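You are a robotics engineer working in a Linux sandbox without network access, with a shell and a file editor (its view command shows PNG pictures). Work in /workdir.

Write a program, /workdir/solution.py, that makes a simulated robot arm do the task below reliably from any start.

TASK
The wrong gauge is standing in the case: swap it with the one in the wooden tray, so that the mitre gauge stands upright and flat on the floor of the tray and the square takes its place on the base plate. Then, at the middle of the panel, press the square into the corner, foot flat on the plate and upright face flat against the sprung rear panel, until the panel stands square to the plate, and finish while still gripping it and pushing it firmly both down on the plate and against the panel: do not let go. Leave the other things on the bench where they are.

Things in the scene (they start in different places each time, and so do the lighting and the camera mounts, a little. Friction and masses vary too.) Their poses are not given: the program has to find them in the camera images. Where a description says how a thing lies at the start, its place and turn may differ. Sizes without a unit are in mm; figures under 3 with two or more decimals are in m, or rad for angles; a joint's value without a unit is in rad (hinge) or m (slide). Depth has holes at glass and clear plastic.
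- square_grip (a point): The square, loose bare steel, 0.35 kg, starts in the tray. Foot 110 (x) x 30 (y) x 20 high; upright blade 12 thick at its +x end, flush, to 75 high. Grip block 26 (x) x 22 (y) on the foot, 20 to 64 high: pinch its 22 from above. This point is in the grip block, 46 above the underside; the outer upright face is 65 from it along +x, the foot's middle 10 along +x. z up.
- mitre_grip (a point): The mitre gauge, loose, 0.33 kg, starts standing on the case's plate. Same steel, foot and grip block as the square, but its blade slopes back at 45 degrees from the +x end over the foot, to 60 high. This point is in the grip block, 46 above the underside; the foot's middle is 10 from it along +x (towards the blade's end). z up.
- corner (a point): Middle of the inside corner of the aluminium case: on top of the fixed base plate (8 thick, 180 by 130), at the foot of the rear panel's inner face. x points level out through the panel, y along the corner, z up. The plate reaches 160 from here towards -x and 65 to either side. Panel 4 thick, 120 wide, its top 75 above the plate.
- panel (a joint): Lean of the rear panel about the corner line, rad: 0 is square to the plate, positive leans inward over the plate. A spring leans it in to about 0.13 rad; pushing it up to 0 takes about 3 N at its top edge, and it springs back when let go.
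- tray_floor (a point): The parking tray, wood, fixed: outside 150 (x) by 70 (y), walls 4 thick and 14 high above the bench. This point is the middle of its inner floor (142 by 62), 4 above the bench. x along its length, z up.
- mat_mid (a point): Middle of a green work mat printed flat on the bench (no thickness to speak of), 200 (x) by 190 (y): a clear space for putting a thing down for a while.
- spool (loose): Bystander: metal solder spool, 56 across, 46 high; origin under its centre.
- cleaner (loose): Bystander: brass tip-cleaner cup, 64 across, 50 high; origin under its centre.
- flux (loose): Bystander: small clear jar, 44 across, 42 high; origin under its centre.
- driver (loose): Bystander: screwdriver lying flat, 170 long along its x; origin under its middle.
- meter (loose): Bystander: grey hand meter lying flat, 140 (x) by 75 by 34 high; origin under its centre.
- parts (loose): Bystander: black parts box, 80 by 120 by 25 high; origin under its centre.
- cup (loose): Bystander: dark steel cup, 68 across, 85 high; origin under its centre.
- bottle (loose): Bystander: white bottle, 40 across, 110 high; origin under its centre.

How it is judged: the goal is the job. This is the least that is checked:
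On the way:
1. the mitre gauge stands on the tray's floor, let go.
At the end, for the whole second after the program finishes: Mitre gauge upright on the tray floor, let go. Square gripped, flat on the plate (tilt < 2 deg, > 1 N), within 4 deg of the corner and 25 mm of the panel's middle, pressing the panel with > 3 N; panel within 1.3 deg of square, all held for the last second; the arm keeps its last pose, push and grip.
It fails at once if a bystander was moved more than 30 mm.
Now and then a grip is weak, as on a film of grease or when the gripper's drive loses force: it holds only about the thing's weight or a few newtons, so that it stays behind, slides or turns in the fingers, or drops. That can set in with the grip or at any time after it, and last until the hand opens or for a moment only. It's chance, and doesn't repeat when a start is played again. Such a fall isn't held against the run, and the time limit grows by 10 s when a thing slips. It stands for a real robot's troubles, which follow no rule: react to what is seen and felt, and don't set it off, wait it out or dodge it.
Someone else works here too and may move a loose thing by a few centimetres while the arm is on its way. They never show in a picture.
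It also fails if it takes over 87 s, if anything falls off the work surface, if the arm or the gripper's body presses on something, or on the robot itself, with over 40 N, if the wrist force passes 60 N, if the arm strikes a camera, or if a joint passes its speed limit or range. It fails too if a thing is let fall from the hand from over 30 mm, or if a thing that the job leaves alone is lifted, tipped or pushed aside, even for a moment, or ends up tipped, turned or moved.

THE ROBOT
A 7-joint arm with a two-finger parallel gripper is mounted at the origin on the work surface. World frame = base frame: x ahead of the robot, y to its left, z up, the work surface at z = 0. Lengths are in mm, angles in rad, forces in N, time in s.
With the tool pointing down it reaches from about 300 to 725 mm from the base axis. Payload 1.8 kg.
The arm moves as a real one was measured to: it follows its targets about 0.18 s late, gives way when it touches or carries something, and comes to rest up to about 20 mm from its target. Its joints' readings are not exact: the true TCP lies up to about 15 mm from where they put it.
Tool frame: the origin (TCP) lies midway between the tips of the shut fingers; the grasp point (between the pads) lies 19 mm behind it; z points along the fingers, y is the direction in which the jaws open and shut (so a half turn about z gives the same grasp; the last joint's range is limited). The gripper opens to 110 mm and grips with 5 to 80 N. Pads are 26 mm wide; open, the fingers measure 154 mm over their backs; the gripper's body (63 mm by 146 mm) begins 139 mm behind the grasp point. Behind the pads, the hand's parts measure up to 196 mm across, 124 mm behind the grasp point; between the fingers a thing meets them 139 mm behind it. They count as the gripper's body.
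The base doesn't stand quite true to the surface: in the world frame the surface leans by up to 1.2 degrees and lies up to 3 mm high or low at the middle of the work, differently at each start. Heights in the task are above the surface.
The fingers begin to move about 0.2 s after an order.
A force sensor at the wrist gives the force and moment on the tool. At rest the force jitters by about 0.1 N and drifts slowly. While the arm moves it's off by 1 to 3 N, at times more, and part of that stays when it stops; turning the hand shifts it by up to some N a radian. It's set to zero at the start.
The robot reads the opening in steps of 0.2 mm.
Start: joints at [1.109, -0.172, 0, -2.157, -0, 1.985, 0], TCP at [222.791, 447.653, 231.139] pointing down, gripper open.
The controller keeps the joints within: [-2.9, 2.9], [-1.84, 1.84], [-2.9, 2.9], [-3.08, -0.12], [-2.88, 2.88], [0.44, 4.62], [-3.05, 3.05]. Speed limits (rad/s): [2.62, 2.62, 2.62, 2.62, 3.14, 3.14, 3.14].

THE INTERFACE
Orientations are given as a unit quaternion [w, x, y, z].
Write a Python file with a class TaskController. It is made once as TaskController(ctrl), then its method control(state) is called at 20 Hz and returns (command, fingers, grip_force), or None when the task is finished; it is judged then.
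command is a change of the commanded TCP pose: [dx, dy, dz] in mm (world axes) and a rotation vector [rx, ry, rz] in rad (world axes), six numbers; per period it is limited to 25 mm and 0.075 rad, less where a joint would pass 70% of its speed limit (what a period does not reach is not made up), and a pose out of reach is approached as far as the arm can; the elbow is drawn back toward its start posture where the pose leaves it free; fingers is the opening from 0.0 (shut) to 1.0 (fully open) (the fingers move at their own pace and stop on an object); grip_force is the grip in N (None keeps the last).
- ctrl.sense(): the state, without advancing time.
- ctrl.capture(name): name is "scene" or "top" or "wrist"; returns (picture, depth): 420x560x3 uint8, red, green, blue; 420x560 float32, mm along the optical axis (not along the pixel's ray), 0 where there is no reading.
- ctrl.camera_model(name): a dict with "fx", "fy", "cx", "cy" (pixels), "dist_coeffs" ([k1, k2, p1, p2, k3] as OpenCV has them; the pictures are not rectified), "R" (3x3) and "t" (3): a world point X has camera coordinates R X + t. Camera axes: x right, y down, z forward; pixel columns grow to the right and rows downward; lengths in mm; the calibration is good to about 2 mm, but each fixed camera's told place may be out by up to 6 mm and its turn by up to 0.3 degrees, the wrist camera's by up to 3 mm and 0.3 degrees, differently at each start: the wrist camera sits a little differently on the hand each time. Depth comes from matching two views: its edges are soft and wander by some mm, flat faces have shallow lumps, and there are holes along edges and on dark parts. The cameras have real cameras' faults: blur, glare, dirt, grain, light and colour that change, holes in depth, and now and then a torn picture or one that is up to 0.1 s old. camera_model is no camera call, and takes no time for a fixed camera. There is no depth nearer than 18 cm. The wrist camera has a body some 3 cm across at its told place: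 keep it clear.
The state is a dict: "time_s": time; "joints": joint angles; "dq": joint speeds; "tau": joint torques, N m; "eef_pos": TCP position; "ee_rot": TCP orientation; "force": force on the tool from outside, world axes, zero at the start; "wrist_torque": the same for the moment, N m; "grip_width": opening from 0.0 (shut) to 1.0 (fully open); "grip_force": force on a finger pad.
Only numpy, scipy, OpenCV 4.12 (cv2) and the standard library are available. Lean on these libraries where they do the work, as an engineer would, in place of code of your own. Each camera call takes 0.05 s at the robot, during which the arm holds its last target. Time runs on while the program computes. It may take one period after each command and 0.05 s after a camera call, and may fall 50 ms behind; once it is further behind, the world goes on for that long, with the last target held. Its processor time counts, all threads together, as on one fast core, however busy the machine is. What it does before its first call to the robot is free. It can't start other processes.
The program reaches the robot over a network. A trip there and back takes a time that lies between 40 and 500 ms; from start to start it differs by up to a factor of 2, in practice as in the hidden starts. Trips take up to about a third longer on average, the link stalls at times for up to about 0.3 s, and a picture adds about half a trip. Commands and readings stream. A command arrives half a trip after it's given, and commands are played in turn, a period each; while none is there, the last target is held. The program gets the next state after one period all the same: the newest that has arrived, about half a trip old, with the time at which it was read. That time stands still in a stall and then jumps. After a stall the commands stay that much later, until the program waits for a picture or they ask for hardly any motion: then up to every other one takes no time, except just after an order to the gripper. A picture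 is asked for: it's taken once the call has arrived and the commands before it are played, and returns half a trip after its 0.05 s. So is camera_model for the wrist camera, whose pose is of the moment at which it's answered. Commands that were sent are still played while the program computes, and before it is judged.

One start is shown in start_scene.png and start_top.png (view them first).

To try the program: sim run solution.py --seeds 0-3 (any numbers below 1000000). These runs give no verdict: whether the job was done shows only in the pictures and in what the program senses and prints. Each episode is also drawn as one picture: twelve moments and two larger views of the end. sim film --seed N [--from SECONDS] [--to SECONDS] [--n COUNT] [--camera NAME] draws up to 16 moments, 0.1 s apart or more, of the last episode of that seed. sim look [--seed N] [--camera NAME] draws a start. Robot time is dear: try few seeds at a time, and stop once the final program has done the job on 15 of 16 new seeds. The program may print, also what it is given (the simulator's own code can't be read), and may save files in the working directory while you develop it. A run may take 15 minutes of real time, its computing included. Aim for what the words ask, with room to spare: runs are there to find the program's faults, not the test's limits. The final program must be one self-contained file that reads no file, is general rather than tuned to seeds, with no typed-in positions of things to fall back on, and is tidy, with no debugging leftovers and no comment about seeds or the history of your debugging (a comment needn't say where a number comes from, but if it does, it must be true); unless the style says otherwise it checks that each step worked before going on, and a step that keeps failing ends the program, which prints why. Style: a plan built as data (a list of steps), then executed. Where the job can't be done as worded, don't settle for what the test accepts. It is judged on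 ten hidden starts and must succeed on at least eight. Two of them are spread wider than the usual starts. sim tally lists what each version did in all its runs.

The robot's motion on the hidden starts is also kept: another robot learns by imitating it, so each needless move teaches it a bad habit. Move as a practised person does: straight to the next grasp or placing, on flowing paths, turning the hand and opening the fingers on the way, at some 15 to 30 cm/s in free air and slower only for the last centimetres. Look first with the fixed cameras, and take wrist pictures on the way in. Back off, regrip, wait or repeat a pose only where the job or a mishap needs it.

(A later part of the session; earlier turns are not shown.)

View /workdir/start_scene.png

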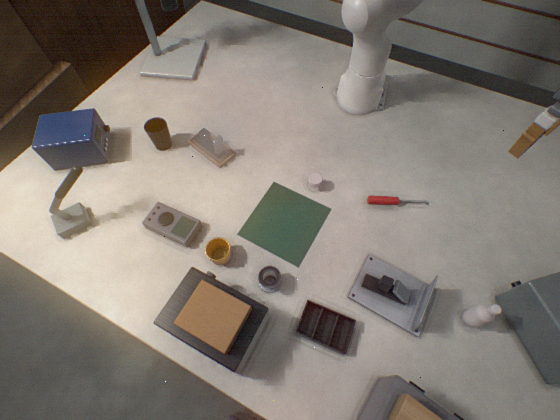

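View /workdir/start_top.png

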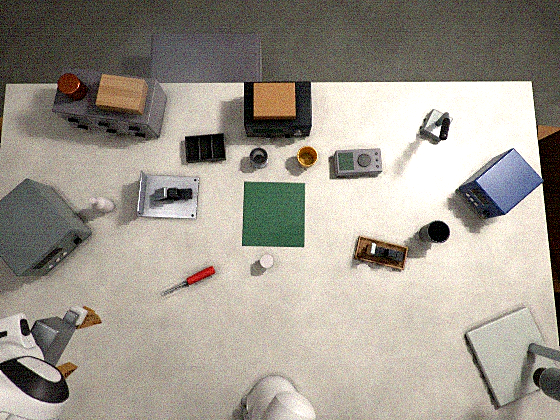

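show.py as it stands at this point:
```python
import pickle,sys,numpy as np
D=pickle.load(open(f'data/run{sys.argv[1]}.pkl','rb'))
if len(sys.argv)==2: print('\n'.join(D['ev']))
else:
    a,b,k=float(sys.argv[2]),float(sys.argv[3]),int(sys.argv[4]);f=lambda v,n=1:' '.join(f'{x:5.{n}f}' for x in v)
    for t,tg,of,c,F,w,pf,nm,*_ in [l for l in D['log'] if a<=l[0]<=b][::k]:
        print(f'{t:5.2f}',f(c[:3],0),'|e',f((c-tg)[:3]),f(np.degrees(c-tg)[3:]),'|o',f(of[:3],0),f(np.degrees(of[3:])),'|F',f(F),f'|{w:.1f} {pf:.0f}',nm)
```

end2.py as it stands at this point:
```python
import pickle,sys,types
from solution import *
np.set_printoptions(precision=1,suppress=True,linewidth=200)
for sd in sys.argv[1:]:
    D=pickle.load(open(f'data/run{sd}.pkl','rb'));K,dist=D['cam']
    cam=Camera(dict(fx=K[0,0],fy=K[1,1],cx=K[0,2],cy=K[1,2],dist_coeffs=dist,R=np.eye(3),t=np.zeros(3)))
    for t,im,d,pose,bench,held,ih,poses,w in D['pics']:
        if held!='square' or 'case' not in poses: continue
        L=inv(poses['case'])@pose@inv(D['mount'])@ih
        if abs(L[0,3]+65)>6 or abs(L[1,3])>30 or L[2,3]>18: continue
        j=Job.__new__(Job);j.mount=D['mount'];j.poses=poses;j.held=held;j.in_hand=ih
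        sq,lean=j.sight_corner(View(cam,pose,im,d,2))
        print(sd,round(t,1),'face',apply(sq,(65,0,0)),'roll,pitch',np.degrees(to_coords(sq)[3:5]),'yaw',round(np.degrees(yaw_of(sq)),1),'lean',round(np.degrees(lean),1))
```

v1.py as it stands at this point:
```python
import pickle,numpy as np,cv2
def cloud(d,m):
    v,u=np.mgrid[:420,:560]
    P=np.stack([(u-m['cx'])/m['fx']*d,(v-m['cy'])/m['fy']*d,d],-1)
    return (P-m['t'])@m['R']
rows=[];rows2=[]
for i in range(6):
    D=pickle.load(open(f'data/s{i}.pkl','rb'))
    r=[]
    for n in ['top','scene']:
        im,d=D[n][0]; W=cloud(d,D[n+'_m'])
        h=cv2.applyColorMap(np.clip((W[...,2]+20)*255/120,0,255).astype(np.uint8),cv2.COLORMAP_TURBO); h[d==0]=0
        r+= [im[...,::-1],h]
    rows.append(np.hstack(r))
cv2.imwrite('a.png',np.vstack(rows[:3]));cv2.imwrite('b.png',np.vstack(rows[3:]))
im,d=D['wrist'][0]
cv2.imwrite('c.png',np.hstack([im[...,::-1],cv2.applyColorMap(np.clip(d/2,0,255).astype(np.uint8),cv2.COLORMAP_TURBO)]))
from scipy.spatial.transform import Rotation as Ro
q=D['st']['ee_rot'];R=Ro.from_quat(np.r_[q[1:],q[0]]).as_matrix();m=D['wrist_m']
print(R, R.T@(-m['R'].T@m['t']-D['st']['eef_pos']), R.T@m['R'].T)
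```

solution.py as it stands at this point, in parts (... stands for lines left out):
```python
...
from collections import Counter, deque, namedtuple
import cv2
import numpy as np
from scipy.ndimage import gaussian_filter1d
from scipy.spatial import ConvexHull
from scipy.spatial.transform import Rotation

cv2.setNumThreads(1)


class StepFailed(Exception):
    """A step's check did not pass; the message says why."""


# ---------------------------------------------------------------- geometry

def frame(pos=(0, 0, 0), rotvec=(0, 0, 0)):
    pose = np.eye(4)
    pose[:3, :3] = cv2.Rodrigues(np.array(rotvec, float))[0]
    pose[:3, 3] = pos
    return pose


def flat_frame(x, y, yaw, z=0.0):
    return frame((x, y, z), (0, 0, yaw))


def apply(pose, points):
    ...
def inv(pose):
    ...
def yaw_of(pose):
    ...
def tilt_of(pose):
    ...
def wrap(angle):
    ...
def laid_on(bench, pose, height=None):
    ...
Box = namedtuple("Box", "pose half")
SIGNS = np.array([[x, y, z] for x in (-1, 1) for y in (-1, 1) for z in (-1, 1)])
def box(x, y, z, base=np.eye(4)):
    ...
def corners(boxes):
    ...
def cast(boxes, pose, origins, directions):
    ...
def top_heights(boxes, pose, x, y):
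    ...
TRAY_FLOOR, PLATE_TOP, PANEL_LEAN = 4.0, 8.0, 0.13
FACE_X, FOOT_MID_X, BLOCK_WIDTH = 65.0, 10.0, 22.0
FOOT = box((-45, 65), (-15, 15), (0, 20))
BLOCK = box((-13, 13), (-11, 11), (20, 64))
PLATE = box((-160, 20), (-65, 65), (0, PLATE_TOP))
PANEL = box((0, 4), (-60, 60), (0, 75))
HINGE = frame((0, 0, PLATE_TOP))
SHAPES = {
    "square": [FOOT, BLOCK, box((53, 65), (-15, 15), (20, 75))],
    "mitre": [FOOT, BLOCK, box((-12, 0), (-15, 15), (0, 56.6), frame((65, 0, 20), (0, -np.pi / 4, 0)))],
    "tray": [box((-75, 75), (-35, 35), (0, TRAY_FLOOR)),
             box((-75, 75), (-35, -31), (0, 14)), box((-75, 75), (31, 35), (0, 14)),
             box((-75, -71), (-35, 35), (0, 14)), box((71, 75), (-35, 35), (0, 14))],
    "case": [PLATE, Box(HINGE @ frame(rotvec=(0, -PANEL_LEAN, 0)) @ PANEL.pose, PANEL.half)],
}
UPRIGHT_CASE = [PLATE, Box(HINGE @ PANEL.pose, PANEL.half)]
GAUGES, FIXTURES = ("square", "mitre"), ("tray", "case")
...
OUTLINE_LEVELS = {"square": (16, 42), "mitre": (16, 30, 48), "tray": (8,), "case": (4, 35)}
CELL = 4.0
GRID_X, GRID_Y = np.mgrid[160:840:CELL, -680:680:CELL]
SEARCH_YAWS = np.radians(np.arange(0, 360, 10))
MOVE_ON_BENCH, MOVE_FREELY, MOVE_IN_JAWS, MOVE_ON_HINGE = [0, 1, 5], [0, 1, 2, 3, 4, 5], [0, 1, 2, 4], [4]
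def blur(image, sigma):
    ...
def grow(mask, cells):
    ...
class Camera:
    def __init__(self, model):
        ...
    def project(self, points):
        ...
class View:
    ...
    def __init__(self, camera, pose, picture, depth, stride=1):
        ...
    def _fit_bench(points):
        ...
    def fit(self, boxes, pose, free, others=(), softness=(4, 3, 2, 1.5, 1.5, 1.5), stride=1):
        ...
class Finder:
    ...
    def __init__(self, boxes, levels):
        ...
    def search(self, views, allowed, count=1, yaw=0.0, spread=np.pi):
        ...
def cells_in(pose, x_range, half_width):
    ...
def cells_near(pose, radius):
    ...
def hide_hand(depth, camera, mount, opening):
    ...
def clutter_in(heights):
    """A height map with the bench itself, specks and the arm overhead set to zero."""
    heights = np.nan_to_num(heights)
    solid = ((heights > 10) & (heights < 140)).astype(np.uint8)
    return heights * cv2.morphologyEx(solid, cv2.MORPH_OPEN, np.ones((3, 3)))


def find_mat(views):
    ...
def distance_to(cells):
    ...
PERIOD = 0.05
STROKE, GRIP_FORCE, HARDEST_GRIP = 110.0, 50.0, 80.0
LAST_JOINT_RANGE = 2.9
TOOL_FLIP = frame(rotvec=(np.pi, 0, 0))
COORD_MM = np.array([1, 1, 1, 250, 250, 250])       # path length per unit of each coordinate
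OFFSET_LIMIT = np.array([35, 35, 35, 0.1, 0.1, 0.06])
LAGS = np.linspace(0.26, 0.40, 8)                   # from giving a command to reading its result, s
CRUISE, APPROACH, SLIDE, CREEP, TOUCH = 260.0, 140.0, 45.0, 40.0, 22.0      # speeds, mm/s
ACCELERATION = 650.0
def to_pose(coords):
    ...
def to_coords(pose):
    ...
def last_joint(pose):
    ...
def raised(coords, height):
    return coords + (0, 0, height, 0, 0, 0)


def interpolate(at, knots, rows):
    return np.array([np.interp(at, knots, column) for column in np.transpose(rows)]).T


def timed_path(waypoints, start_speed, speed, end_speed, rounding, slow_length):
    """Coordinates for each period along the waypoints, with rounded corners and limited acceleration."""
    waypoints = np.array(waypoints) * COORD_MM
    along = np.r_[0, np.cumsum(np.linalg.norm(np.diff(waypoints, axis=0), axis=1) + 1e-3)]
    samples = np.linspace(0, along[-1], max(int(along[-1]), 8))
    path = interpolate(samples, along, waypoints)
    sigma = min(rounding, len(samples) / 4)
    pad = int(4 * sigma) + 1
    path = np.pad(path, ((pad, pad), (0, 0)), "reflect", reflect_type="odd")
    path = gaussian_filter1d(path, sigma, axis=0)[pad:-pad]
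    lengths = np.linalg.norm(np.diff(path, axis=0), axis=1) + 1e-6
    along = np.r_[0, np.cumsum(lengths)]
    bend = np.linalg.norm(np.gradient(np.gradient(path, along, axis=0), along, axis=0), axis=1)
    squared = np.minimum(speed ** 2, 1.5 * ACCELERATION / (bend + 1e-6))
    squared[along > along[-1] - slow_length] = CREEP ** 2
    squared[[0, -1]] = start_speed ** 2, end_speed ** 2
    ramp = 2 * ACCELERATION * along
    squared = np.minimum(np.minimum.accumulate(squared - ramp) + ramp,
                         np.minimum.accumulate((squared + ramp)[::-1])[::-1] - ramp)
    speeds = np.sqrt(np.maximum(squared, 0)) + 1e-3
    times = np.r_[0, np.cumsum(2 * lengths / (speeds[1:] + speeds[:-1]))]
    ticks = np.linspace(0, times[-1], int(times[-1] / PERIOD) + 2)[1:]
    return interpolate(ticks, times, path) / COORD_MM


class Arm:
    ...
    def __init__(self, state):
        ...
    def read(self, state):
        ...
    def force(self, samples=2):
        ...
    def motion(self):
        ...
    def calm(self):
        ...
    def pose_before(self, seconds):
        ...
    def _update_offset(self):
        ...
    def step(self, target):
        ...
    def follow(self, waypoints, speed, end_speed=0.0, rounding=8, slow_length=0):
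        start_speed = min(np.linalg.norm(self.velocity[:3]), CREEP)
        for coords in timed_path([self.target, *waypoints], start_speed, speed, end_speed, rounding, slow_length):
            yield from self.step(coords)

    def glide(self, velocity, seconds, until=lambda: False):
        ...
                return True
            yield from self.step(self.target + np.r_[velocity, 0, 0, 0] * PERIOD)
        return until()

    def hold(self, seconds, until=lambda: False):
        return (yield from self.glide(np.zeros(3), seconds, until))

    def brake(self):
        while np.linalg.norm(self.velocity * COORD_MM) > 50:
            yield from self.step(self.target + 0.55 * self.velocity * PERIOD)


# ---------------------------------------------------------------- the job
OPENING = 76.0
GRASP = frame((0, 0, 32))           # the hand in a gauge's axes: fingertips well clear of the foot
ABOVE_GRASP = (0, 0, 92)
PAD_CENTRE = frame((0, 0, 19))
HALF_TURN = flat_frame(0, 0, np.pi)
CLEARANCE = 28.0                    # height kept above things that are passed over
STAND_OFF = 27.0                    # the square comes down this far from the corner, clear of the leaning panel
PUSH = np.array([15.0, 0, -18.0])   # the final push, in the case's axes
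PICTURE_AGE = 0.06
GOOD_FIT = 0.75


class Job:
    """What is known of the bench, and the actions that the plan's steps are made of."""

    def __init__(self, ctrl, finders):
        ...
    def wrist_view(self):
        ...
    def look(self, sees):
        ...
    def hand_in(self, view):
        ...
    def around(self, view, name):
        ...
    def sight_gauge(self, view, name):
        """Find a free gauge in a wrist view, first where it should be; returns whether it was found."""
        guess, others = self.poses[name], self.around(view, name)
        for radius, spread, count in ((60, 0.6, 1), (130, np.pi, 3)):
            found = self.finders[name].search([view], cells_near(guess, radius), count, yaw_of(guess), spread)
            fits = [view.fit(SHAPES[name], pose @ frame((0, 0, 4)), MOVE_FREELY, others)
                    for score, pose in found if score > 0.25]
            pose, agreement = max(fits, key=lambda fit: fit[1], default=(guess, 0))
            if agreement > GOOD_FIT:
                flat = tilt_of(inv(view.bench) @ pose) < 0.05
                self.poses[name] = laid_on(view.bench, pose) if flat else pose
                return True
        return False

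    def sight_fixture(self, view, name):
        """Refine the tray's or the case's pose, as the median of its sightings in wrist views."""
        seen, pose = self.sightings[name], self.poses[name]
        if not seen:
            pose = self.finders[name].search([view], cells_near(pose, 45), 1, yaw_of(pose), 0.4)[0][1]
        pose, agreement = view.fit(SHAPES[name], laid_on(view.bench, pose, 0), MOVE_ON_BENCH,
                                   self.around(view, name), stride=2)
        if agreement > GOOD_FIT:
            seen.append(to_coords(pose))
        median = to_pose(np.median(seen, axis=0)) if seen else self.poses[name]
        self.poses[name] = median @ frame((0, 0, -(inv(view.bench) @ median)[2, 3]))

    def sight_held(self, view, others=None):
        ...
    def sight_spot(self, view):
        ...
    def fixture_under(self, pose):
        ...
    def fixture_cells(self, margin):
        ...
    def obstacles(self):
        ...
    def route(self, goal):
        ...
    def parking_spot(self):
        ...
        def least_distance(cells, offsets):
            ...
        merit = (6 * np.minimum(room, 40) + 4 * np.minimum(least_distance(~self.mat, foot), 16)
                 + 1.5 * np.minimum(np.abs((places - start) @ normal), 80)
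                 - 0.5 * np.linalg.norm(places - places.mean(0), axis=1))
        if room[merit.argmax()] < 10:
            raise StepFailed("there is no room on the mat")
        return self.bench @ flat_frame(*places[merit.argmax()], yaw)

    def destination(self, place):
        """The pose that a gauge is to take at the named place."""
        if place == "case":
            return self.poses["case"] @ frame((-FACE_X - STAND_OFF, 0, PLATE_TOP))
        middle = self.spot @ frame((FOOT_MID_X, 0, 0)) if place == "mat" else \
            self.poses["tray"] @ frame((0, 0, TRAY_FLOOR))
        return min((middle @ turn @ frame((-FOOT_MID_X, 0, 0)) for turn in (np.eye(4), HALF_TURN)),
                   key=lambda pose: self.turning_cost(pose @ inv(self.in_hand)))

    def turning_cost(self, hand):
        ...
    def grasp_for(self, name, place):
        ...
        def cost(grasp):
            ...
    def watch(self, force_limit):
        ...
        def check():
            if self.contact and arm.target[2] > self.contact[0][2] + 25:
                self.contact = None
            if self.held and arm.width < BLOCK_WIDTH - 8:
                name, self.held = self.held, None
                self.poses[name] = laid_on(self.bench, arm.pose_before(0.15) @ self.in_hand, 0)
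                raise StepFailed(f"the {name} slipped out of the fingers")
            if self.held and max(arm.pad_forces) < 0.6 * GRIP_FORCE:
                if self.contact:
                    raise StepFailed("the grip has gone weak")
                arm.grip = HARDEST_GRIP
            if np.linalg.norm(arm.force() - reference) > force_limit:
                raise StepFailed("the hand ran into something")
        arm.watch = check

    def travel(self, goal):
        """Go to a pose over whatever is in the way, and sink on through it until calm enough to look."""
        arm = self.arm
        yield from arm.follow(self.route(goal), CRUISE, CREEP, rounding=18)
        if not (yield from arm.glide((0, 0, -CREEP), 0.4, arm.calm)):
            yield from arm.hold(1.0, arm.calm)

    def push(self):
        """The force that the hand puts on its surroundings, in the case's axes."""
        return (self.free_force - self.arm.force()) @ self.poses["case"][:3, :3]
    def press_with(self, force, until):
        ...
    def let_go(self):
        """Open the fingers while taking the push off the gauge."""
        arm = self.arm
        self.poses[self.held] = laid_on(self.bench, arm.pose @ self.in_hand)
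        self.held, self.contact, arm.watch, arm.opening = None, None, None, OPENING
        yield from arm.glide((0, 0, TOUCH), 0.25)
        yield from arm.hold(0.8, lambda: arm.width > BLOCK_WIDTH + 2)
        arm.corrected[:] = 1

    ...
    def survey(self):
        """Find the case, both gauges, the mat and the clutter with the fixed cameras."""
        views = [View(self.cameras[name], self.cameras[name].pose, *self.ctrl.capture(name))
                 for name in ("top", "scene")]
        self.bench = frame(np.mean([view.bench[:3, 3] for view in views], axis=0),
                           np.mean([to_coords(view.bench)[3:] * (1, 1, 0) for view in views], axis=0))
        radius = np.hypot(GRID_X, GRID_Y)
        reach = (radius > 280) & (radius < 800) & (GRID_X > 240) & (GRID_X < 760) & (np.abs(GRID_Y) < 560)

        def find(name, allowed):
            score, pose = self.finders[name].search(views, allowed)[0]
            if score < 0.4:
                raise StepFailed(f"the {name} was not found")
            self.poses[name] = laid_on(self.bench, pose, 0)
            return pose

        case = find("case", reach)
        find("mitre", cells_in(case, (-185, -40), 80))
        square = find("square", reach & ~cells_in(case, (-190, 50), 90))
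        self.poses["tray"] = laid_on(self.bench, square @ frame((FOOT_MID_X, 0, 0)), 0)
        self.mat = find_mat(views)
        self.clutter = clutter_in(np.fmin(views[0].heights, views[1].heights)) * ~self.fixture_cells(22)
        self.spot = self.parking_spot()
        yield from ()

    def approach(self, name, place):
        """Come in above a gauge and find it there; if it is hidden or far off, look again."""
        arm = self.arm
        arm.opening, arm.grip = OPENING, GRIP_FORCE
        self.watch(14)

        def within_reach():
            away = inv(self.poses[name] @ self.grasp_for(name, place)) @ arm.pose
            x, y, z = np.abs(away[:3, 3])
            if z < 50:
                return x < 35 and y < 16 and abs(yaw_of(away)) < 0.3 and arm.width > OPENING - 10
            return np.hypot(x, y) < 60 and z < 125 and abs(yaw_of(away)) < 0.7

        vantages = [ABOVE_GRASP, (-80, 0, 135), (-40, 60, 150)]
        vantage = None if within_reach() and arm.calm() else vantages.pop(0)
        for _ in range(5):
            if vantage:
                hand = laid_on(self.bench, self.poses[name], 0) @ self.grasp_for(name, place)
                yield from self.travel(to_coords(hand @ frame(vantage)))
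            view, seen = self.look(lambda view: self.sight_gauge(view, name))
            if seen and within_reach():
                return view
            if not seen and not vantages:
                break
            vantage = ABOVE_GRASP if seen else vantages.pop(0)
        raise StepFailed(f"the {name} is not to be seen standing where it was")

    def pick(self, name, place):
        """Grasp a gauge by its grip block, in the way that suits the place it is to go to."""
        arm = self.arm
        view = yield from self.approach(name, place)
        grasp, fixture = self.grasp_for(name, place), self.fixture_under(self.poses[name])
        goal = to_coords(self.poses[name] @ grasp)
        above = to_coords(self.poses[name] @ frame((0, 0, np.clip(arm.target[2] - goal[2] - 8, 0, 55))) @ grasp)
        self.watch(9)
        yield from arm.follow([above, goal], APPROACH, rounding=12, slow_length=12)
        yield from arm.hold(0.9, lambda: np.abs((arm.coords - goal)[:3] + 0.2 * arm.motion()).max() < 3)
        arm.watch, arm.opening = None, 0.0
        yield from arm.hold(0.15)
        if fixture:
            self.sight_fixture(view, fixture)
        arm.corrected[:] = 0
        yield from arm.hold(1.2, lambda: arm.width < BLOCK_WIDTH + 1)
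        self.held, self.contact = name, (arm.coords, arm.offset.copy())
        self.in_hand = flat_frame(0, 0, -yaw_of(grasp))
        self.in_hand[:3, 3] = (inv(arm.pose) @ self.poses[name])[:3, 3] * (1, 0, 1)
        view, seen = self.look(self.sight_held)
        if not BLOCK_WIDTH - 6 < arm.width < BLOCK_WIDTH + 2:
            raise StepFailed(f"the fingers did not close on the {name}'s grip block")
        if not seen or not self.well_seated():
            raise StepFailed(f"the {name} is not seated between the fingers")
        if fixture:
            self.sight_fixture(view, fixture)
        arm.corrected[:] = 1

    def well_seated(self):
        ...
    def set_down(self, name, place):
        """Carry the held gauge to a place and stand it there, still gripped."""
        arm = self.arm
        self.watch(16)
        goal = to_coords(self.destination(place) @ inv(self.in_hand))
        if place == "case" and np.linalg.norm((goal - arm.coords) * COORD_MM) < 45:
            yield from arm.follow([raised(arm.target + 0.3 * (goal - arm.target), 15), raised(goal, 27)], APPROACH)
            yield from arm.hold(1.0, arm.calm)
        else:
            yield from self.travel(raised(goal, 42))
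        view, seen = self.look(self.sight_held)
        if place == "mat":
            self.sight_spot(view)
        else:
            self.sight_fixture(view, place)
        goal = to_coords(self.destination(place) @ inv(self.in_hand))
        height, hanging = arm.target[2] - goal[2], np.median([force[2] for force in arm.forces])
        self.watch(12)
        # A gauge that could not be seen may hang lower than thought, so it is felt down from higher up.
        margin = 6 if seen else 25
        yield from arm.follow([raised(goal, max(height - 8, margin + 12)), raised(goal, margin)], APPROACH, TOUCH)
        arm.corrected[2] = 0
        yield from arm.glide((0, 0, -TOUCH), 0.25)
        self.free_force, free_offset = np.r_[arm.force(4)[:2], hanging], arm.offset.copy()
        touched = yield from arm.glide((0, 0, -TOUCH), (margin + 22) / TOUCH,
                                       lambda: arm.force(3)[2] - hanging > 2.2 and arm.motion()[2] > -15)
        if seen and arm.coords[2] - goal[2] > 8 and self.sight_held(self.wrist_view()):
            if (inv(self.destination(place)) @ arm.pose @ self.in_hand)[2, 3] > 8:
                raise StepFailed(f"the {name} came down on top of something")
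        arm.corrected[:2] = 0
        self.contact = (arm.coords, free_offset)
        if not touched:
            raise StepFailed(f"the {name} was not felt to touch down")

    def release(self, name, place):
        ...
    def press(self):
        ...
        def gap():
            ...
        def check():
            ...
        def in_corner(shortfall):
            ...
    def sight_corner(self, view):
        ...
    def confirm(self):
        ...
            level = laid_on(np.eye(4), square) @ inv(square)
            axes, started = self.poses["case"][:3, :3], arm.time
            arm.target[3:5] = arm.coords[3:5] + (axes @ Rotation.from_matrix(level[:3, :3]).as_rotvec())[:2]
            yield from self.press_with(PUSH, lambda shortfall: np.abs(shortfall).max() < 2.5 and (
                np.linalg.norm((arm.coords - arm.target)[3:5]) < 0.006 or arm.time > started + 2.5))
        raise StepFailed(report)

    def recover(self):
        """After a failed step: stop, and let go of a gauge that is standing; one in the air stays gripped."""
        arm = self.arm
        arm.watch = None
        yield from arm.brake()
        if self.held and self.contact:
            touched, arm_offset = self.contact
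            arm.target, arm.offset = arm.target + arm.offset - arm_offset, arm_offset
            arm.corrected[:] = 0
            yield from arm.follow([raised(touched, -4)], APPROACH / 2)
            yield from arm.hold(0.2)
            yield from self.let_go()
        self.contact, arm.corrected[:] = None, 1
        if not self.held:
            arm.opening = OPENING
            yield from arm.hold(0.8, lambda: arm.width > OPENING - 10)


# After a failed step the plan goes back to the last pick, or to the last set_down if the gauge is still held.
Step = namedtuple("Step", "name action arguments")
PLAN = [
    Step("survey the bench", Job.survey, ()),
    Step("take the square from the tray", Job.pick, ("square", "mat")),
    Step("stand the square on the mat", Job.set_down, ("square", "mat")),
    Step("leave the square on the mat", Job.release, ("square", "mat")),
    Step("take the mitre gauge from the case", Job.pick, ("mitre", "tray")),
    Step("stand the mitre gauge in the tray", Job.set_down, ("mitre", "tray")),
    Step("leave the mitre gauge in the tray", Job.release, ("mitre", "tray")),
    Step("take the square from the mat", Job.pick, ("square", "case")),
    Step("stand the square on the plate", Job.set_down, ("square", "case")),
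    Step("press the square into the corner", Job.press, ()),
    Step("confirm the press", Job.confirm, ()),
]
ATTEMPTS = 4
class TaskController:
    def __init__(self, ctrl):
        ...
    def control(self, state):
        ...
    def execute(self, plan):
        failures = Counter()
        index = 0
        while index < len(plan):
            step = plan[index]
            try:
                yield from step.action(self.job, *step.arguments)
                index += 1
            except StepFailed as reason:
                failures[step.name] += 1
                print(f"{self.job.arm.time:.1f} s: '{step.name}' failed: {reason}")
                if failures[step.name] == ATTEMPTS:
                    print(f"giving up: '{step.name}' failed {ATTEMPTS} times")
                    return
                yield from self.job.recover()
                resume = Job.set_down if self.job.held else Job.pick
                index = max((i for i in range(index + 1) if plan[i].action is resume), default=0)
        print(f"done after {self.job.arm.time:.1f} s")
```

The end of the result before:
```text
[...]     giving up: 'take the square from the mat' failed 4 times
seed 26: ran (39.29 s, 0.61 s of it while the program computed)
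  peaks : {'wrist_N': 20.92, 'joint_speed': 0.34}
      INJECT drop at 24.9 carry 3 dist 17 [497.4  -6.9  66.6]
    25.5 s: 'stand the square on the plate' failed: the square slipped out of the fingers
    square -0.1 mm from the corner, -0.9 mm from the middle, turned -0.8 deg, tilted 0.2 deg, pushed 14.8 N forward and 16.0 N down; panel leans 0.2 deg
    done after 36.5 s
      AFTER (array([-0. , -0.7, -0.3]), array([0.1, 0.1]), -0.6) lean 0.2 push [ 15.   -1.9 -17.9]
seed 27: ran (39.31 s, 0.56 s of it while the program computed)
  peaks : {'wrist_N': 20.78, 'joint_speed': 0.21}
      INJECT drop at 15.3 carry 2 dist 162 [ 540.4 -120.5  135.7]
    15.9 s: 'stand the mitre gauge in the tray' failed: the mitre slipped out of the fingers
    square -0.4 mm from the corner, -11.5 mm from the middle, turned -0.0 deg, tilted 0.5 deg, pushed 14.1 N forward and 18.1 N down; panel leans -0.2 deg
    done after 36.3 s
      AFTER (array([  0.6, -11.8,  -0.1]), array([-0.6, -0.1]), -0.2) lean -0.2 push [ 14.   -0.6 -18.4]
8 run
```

```bash
cd /workdir; cat > pv.py <<'E'
import pickle,sys,numpy as np,cv2
T=[]
for a in sys.argv[1:]:
    sd,t0,n=a.split(':');D=pickle.load(open(f'data/run{sd}.pkl','rb'))
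    for p in [p for p in D['pics'] if p[0]>float(t0)][:int(n)*2:2]:
        im,d=p[1],p[2];o=(255*(im[...,::-1]/max(1,np.percentile(im,98))).clip(0,1)**.7).astype(np.uint8).copy();cv2.putText(o,f'{sd} {p[0]:.1f}',(5,20),0,.7,(0,0,255),2);T.append(o)
while len(T)%3:T.append(T[0]*0)
cv2.imwrite('a.png',np.vstack([np.hstack(T[k:k+3]) for k in range(0,len(T),3)]))
E
python3 pv.py 21:8.4:3 25:24.7:3; python3 show.py 21 | awk '$1>8 && $1<13';python3 show.py 25 | awk '$1>24 && $1<28'
```

View /workdir/a.png

```text
 10.47 pic v [-16.9   1.6 -47.6] hand 509.5,-77.1,114.6 r=[ 0.3  1.5 78.4] above 107.7 benchz 6.8 tilt [2.1 1.4]
 10.47   fit square 486.9,-93.8,12.9 r=[ -1.2 -13.3  79.4] h 5.5 tilt 13.5 ag 0.35
 10.47   fit square 490.0,-75.0,10.1 r=[  6.8 -10.4 -99.9] h 3.3 tilt 13.7 ag 0.35
 10.47   fit square 486.9,-93.8,12.9 r=[ -1.2 -13.3  79.4] h 5.5 tilt 13.5 ag 0.35
 10.47   fit square 431.9,-84.9,16.1 r=[ 4.6  6.  -9.4] h 8.8 tilt 8.7 ag 0.53
 10.75 pic v [ -9.2   2.9 -30.9] hand 509.2,-76.1,111.2 r=[ 0.2  1.8 78.8] above 103.0 benchz 8.2 tilt [2.1 1.7]
 10.75   fit square 487.5,-94.1,14.1 r=[ -1.8 -15.3  78.9] h 5.3 tilt 15.4 ag 0.35
 10.75   fit square 487.5,-94.1,14.1 r=[ -1.8 -15.3  78.9] h 5.3 tilt 15.4 ag 0.35
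 10.75   fit square 489.7,-80.1,11.5 r=[   7.1  -10.5 -100.8] h 3.2 tilt 13.9 ag 0.32
 10.75   fit square 434.0,-86.3,11.5 r=[ 7.3 -4.8 -6.1] h 2.9 tilt 10.4 ag 0.46
 12.25 pic v [-23.9   9.  -52.6] hand 499.4,-155.2,164.6 r=[-0.   1.4 79.7] above 157.9 benchz 6.8 tilt [1.9 1. ]
 12.25   fit square 484.4,-97.5,8.6 r=[ -6.4 -10.8  80.2] h 3.8 tilt 12.1 ag 0.29
 12.25   fit square 392.2,-83.0,-14.9 r=[-0.2  3.6 -6.5] h -20.0 tilt 3.6 ag 0.49
 12.25   fit square 487.4,-73.5,11.6 r=[  -1.2  -12.1 -100.1] h 7.5 tilt 12.6 ag 0.44
 12.25   fit square 394.4,-84.1,-16.7 r=[  -2.5   -5.1 -188.6] h -21.8 tilt 5.6 ag 0.38
 12.52 pic v [-11.3   6.6 -35.4] hand 499.0,-154.1,159.1 r=[-0.   1.7 79.8] above 149.7 benchz 9.4 tilt [1.9 1.3]
 12.52   fit square 484.5,-97.5,12.6 r=[ -6.2 -12.1  79.9] h 5.1 tilt 13.1 ag 0.35
 12.52   fit square 390.6,-85.8,-13.7 r=[-3.6  5.1 -5.5] h -21.3 tilt 5.0 ag 0.56
 12.52   fit square 488.0,-74.6,13.6 r=[  -0.1  -13.9 -100.5] h 7.0 tilt 14.4 ag 0.42
 12.52   fit square 398.8,-82.8,-11.3 r=[  -0.6   -7.4 -187.9] h -18.8 tilt 7.8 ag 0.21
 26.71 pic v [ -4.7   2.4 -57.6] hand 485.3,144.8,105.7 r=[-0.7  1.6 90.6] above 102.0 benchz 3.8 tilt [0.4 1.7]
 26.71   fit square 528.2,117.3,11.9 r=[-2.7  5.2 85.7] h 7.5 tilt 5.5 ag 0.41
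 26.71   fit square 528.2,117.3,11.9 r=[-2.7  5.2 85.7] h 7.5 tilt 5.5 ag 0.41
 26.71   fit square 528.1,131.5,11.4 r=[  1.8  14.8 -91.8] h 7.3 tilt 15.2 ag 0.61
 26.94 pic v [  4.    5.  -37.4] hand 487.5,146.0,101.1 r=[-0.7  1.8 90.8] above 96.2 benchz 4.9 tilt [0.5 1.8]
 26.94   fit square 526.3,116.9,12.2 r=[-3.7 10.4 86.3] h 6.7 tilt 10.8 ag 0.43
 26.94   fit square 527.5,134.7,13.2 r=[  0.5  14.4 -90.5] h 8.0 tilt 14.6 ag 0.63
 26.94   fit square 526.3,116.9,12.2 r=[-3.7 10.4 86.3] h 6.7 tilt 10.8 ag 0.43
```

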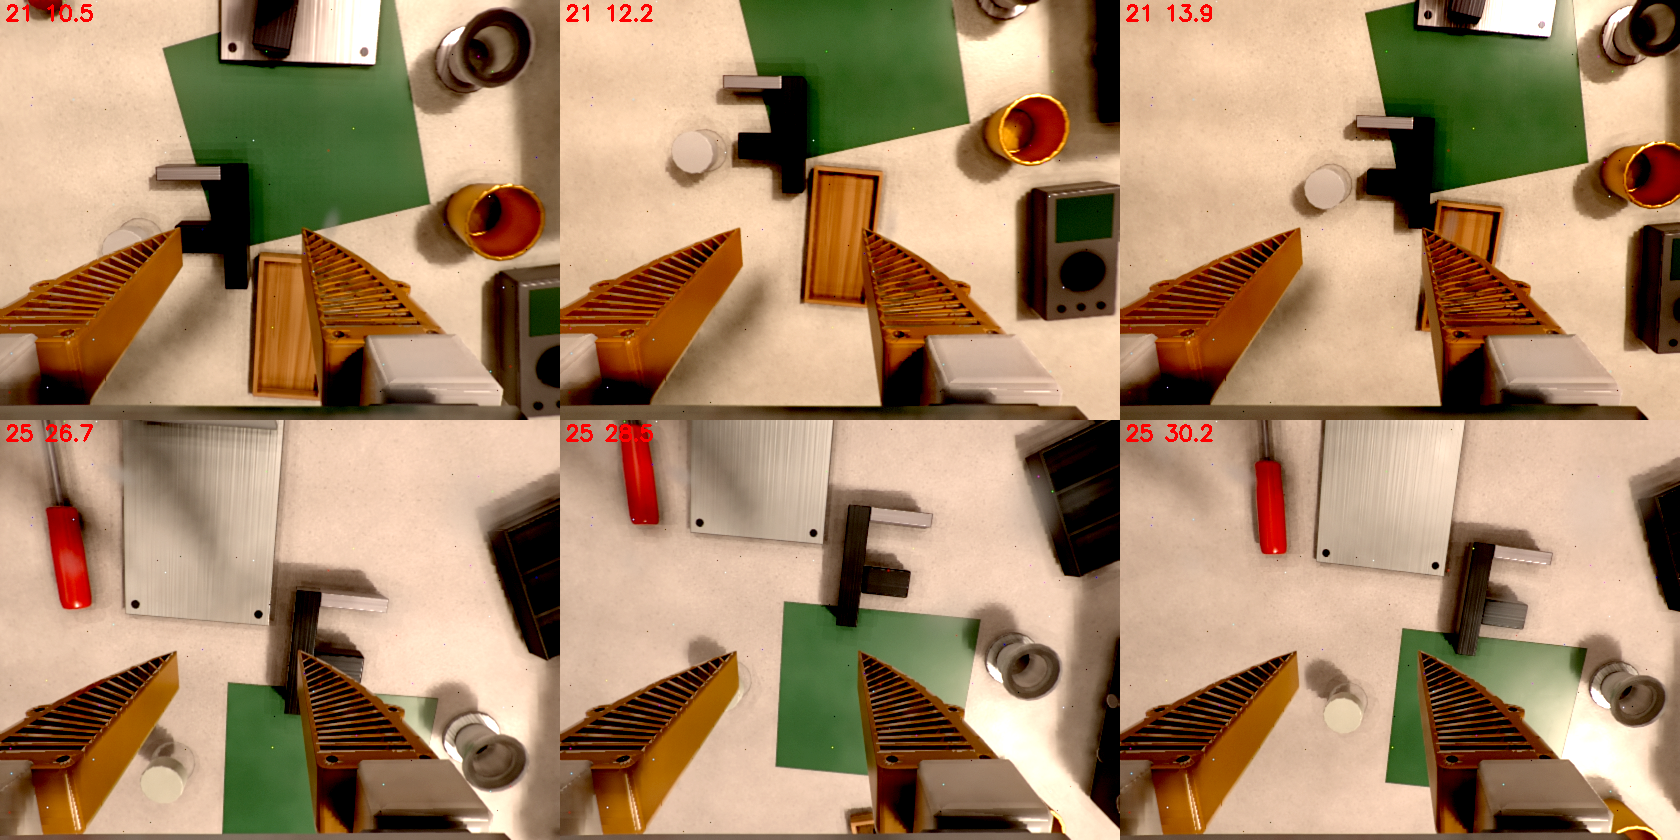

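```bash
cd /workdir; python3 - <<'E'
exec(open('ed.py').read())
rep('''    """A step's check did not pass; the message says why."""
''','''    """A step's check did not pass; the message says why."""


class Blocked(StepFailed):
    """The hand or its load met something on the way."""


class Lost(StepFailed):
    """Repeated looks have not found a gauge standing, so trying again is of no use."""
''')
rep('raise StepFailed("the hand ran into something")','raise Blocked("the hand ran into something")')
rep('''raise StepFailed(f"the {name} is not to be seen standing where it was")''','''raise Lost(f"no upright {name} was seen from any side: it has fallen over or gone")''')
rep("(130, np.pi, 3)","(170, np.pi, 3)")
rep("yaw_of(pose), 0.4)[0][1]","yaw_of(pose), 0.55)[0][1]")
rep("GOOD_FIT = 0.75","GOOD_FIT = 0.8")
rep('''    solid = ((heights > 10) & (heights < 140)).astype(np.uint8)
    return heights * cv2.morphologyEx(solid, cv2.MORPH_OPEN, np.ones((3, 3)))
''','''    solid = (heights > 10) & (heights < 140)
    return heights * (solid & (blur(solid, 1.5) > 0.3))
''')
rep("* ~self.fixture_cells(22)\n","* ~self.fixture_cells(12)\n")
rep('''    def brake(self):''','''    def back_off(self):
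        """Take the push off at once by bringing the target back to just above the hand."""
        for coords in np.linspace(self.target, raised(self.coords, 12), 7)[1:]:
            yield from self.step(coords)

    def brake(self):''')
rep('''    def destination(self''','''    def opening_at(self, pose):
        """The widest opening that keeps the fingers off the clutter beside a gauge."""
        for opening in (OPENING, 64, 54):
            if not (self.clutter[cells_in(pose, (-30, 30), opening / 2 + 30)] > 25).any():
                return opening
        return 46

    def destination(self''')
rep('''        self.poses[self.held] = laid_on(self.bench, arm.pose @ self.in_hand)
        self.held, self.contact, arm.watch, arm.opening = None, None, None, OPENING
''','''        self.poses[self.held] = laid_on(self.bench, arm.pose @ self.in_hand)
        self.held, self.contact, arm.watch, arm.opening = None, None, None, self.opening_at(arm.pose)
''')
rep('''        arm.opening, arm.grip = OPENING, GRIP_FORCE
        self.watch(14)
''','''        arm.grip = GRIP_FORCE
        self.watch(14)
''')
rep("return x < 35 and y < 16 and abs(yaw_of(away)) < 0.3 and arm.width > OPENING - 10","return x < 35 and y < arm.width / 2 - 20 and abs(yaw_of(away)) < 0.3")
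rep('''                yield from self.travel(to_coords(hand @ frame(vantage)))
''','''                yield from self.travel(to_coords(hand @ frame(vantage)), OPENING)
''')
rep('''    def travel(self, goal):
        """Go to a pose over whatever is in the way, and sink on through it until calm enough to look."""
        arm = self.arm
        yield from arm.follow(self.route(goal), CRUISE, CREEP, rounding=18)
''','''    def travel(self, goal, opening):
        """Go to a pose over whatever is in the way, and sink on through it until calm enough to look."""
        arm = self.arm
        for coords in timed_path([arm.target, *self.route(goal)], 0, CRUISE, CREEP, rounding=18):
            if arm.coords[2] > 90:
                arm.opening = opening
            yield from arm.step(coords)
''')
rep("end_speed, rounding, slow_length):\n    \"\"\"Coord","end_speed, rounding, slow_length=0):\n    \"\"\"Coord")
rep("yield from self.travel(raised(goal, 42))","yield from self.travel(raised(goal, 42), 0.0)")
rep('''        self.watch(9)
''','''        arm.opening = self.opening_at(self.poses[name])
        self.watch(9)
''')
rep('''        self.watch(16)
''','''        if not self.contact:
            self.look(self.sight_held)
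        self.watch(16)
''')
rep('''            self.sight_fixture(view, place)
''','''            self.sight_fixture(view, place)
            if not self.sightings[place]:
                raise StepFailed(f"the {place} is not to be seen from the wrist")
''')
between("    def recover(self","# After a failed",'''    def recover(self, failure):
        """After a failed step: stop, and let go of a gauge that is standing; one in the air stays gripped."""
        arm = self.arm
        arm.watch = None
        yield from arm.back_off() if isinstance(failure, Blocked) and not self.contact else arm.brake()
        if self.held and self.contact:
            touched, free_offset = self.contact
            arm.target, arm.offset = arm.target + arm.offset - free_offset, free_offset
            arm.corrected[:] = 0
            yield from arm.follow([raised(touched, -4)], APPROACH / 2)
            yield from arm.hold(0.2)
            yield from self.let_go()
        self.contact, arm.corrected[:] = None, 1
        if not self.held:
            arm.opening = self.opening_at(arm.pose)
        yield from arm.hold(0.8, lambda: arm.calm() and (self.held or arm.width > arm.opening - 6))


''')
rep('''                print(f"{self.job.arm.time:.1f} s: '{step.name}' failed: {reason}")
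                if failures[step.name] == ATTEMPTS:
                    print(f"giving up: '{step.name}' failed {ATTEMPTS} times")
                    return
                yield from self.job.recover()
''','''                print(f"{self.job.arm.time:.1f} s: '{step.name}' failed: {failure}")
                if failures[step.name] == ATTEMPTS or isinstance(failure, Lost):
                    print(f"giving up at '{step.name}'")
                    return
                yield from self.job.recover(failure)
''')
rep("except StepFailed as reason","except StepFailed as failure")
save()
E
cat > cl.py <<'E'
import pickle
from solution import *
F={n:Finder(SHAPES[n],OUTLINE_LEVELS[n]) for n in SHAPES};T=[]
for i in range(20):
    D=pickle.load(open(f'data/s{i}.pkl','rb'))
    class C:
        sense=lambda s:D['st'];camera_model=lambda s,n:D[n+'_m'];capture=lambda s,n:D[n][1]
    j=Job(C(),F);list(j.survey())
    I=cv2.applyColorMap((j.clutter*2.5).clip(0,255).astype(np.uint8),cv2.COLORMAP_TURBO);I[j.clutter==0]=255;I[j.mat&(j.clutter==0)]=(150,230,150)
    I[j.fixture_cells(0)]=200
    for p in (j.spot,j.poses['square'],j.poses['mitre']):I[cells_in(p,(-45,65),15)]=0
    I=cv2.resize(I[::-1,::-1][5:145,30:310],None,fx=1.7,fy=1.7,interpolation=0);cv2.putText(I,f"{i} {j.opening_at(j.poses['square'])} {j.opening_at(j.poses['mitre'])} {j.opening_at(j.spot)}",(150,230),0,.5,(0,0,0));T.append(I)
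cv2.imwrite('a.png',np.vstack([np.hstack(T[k:k+4]) for k in range(0,20,4)]))
E
python3 cl.py
```

View /workdir/a.png

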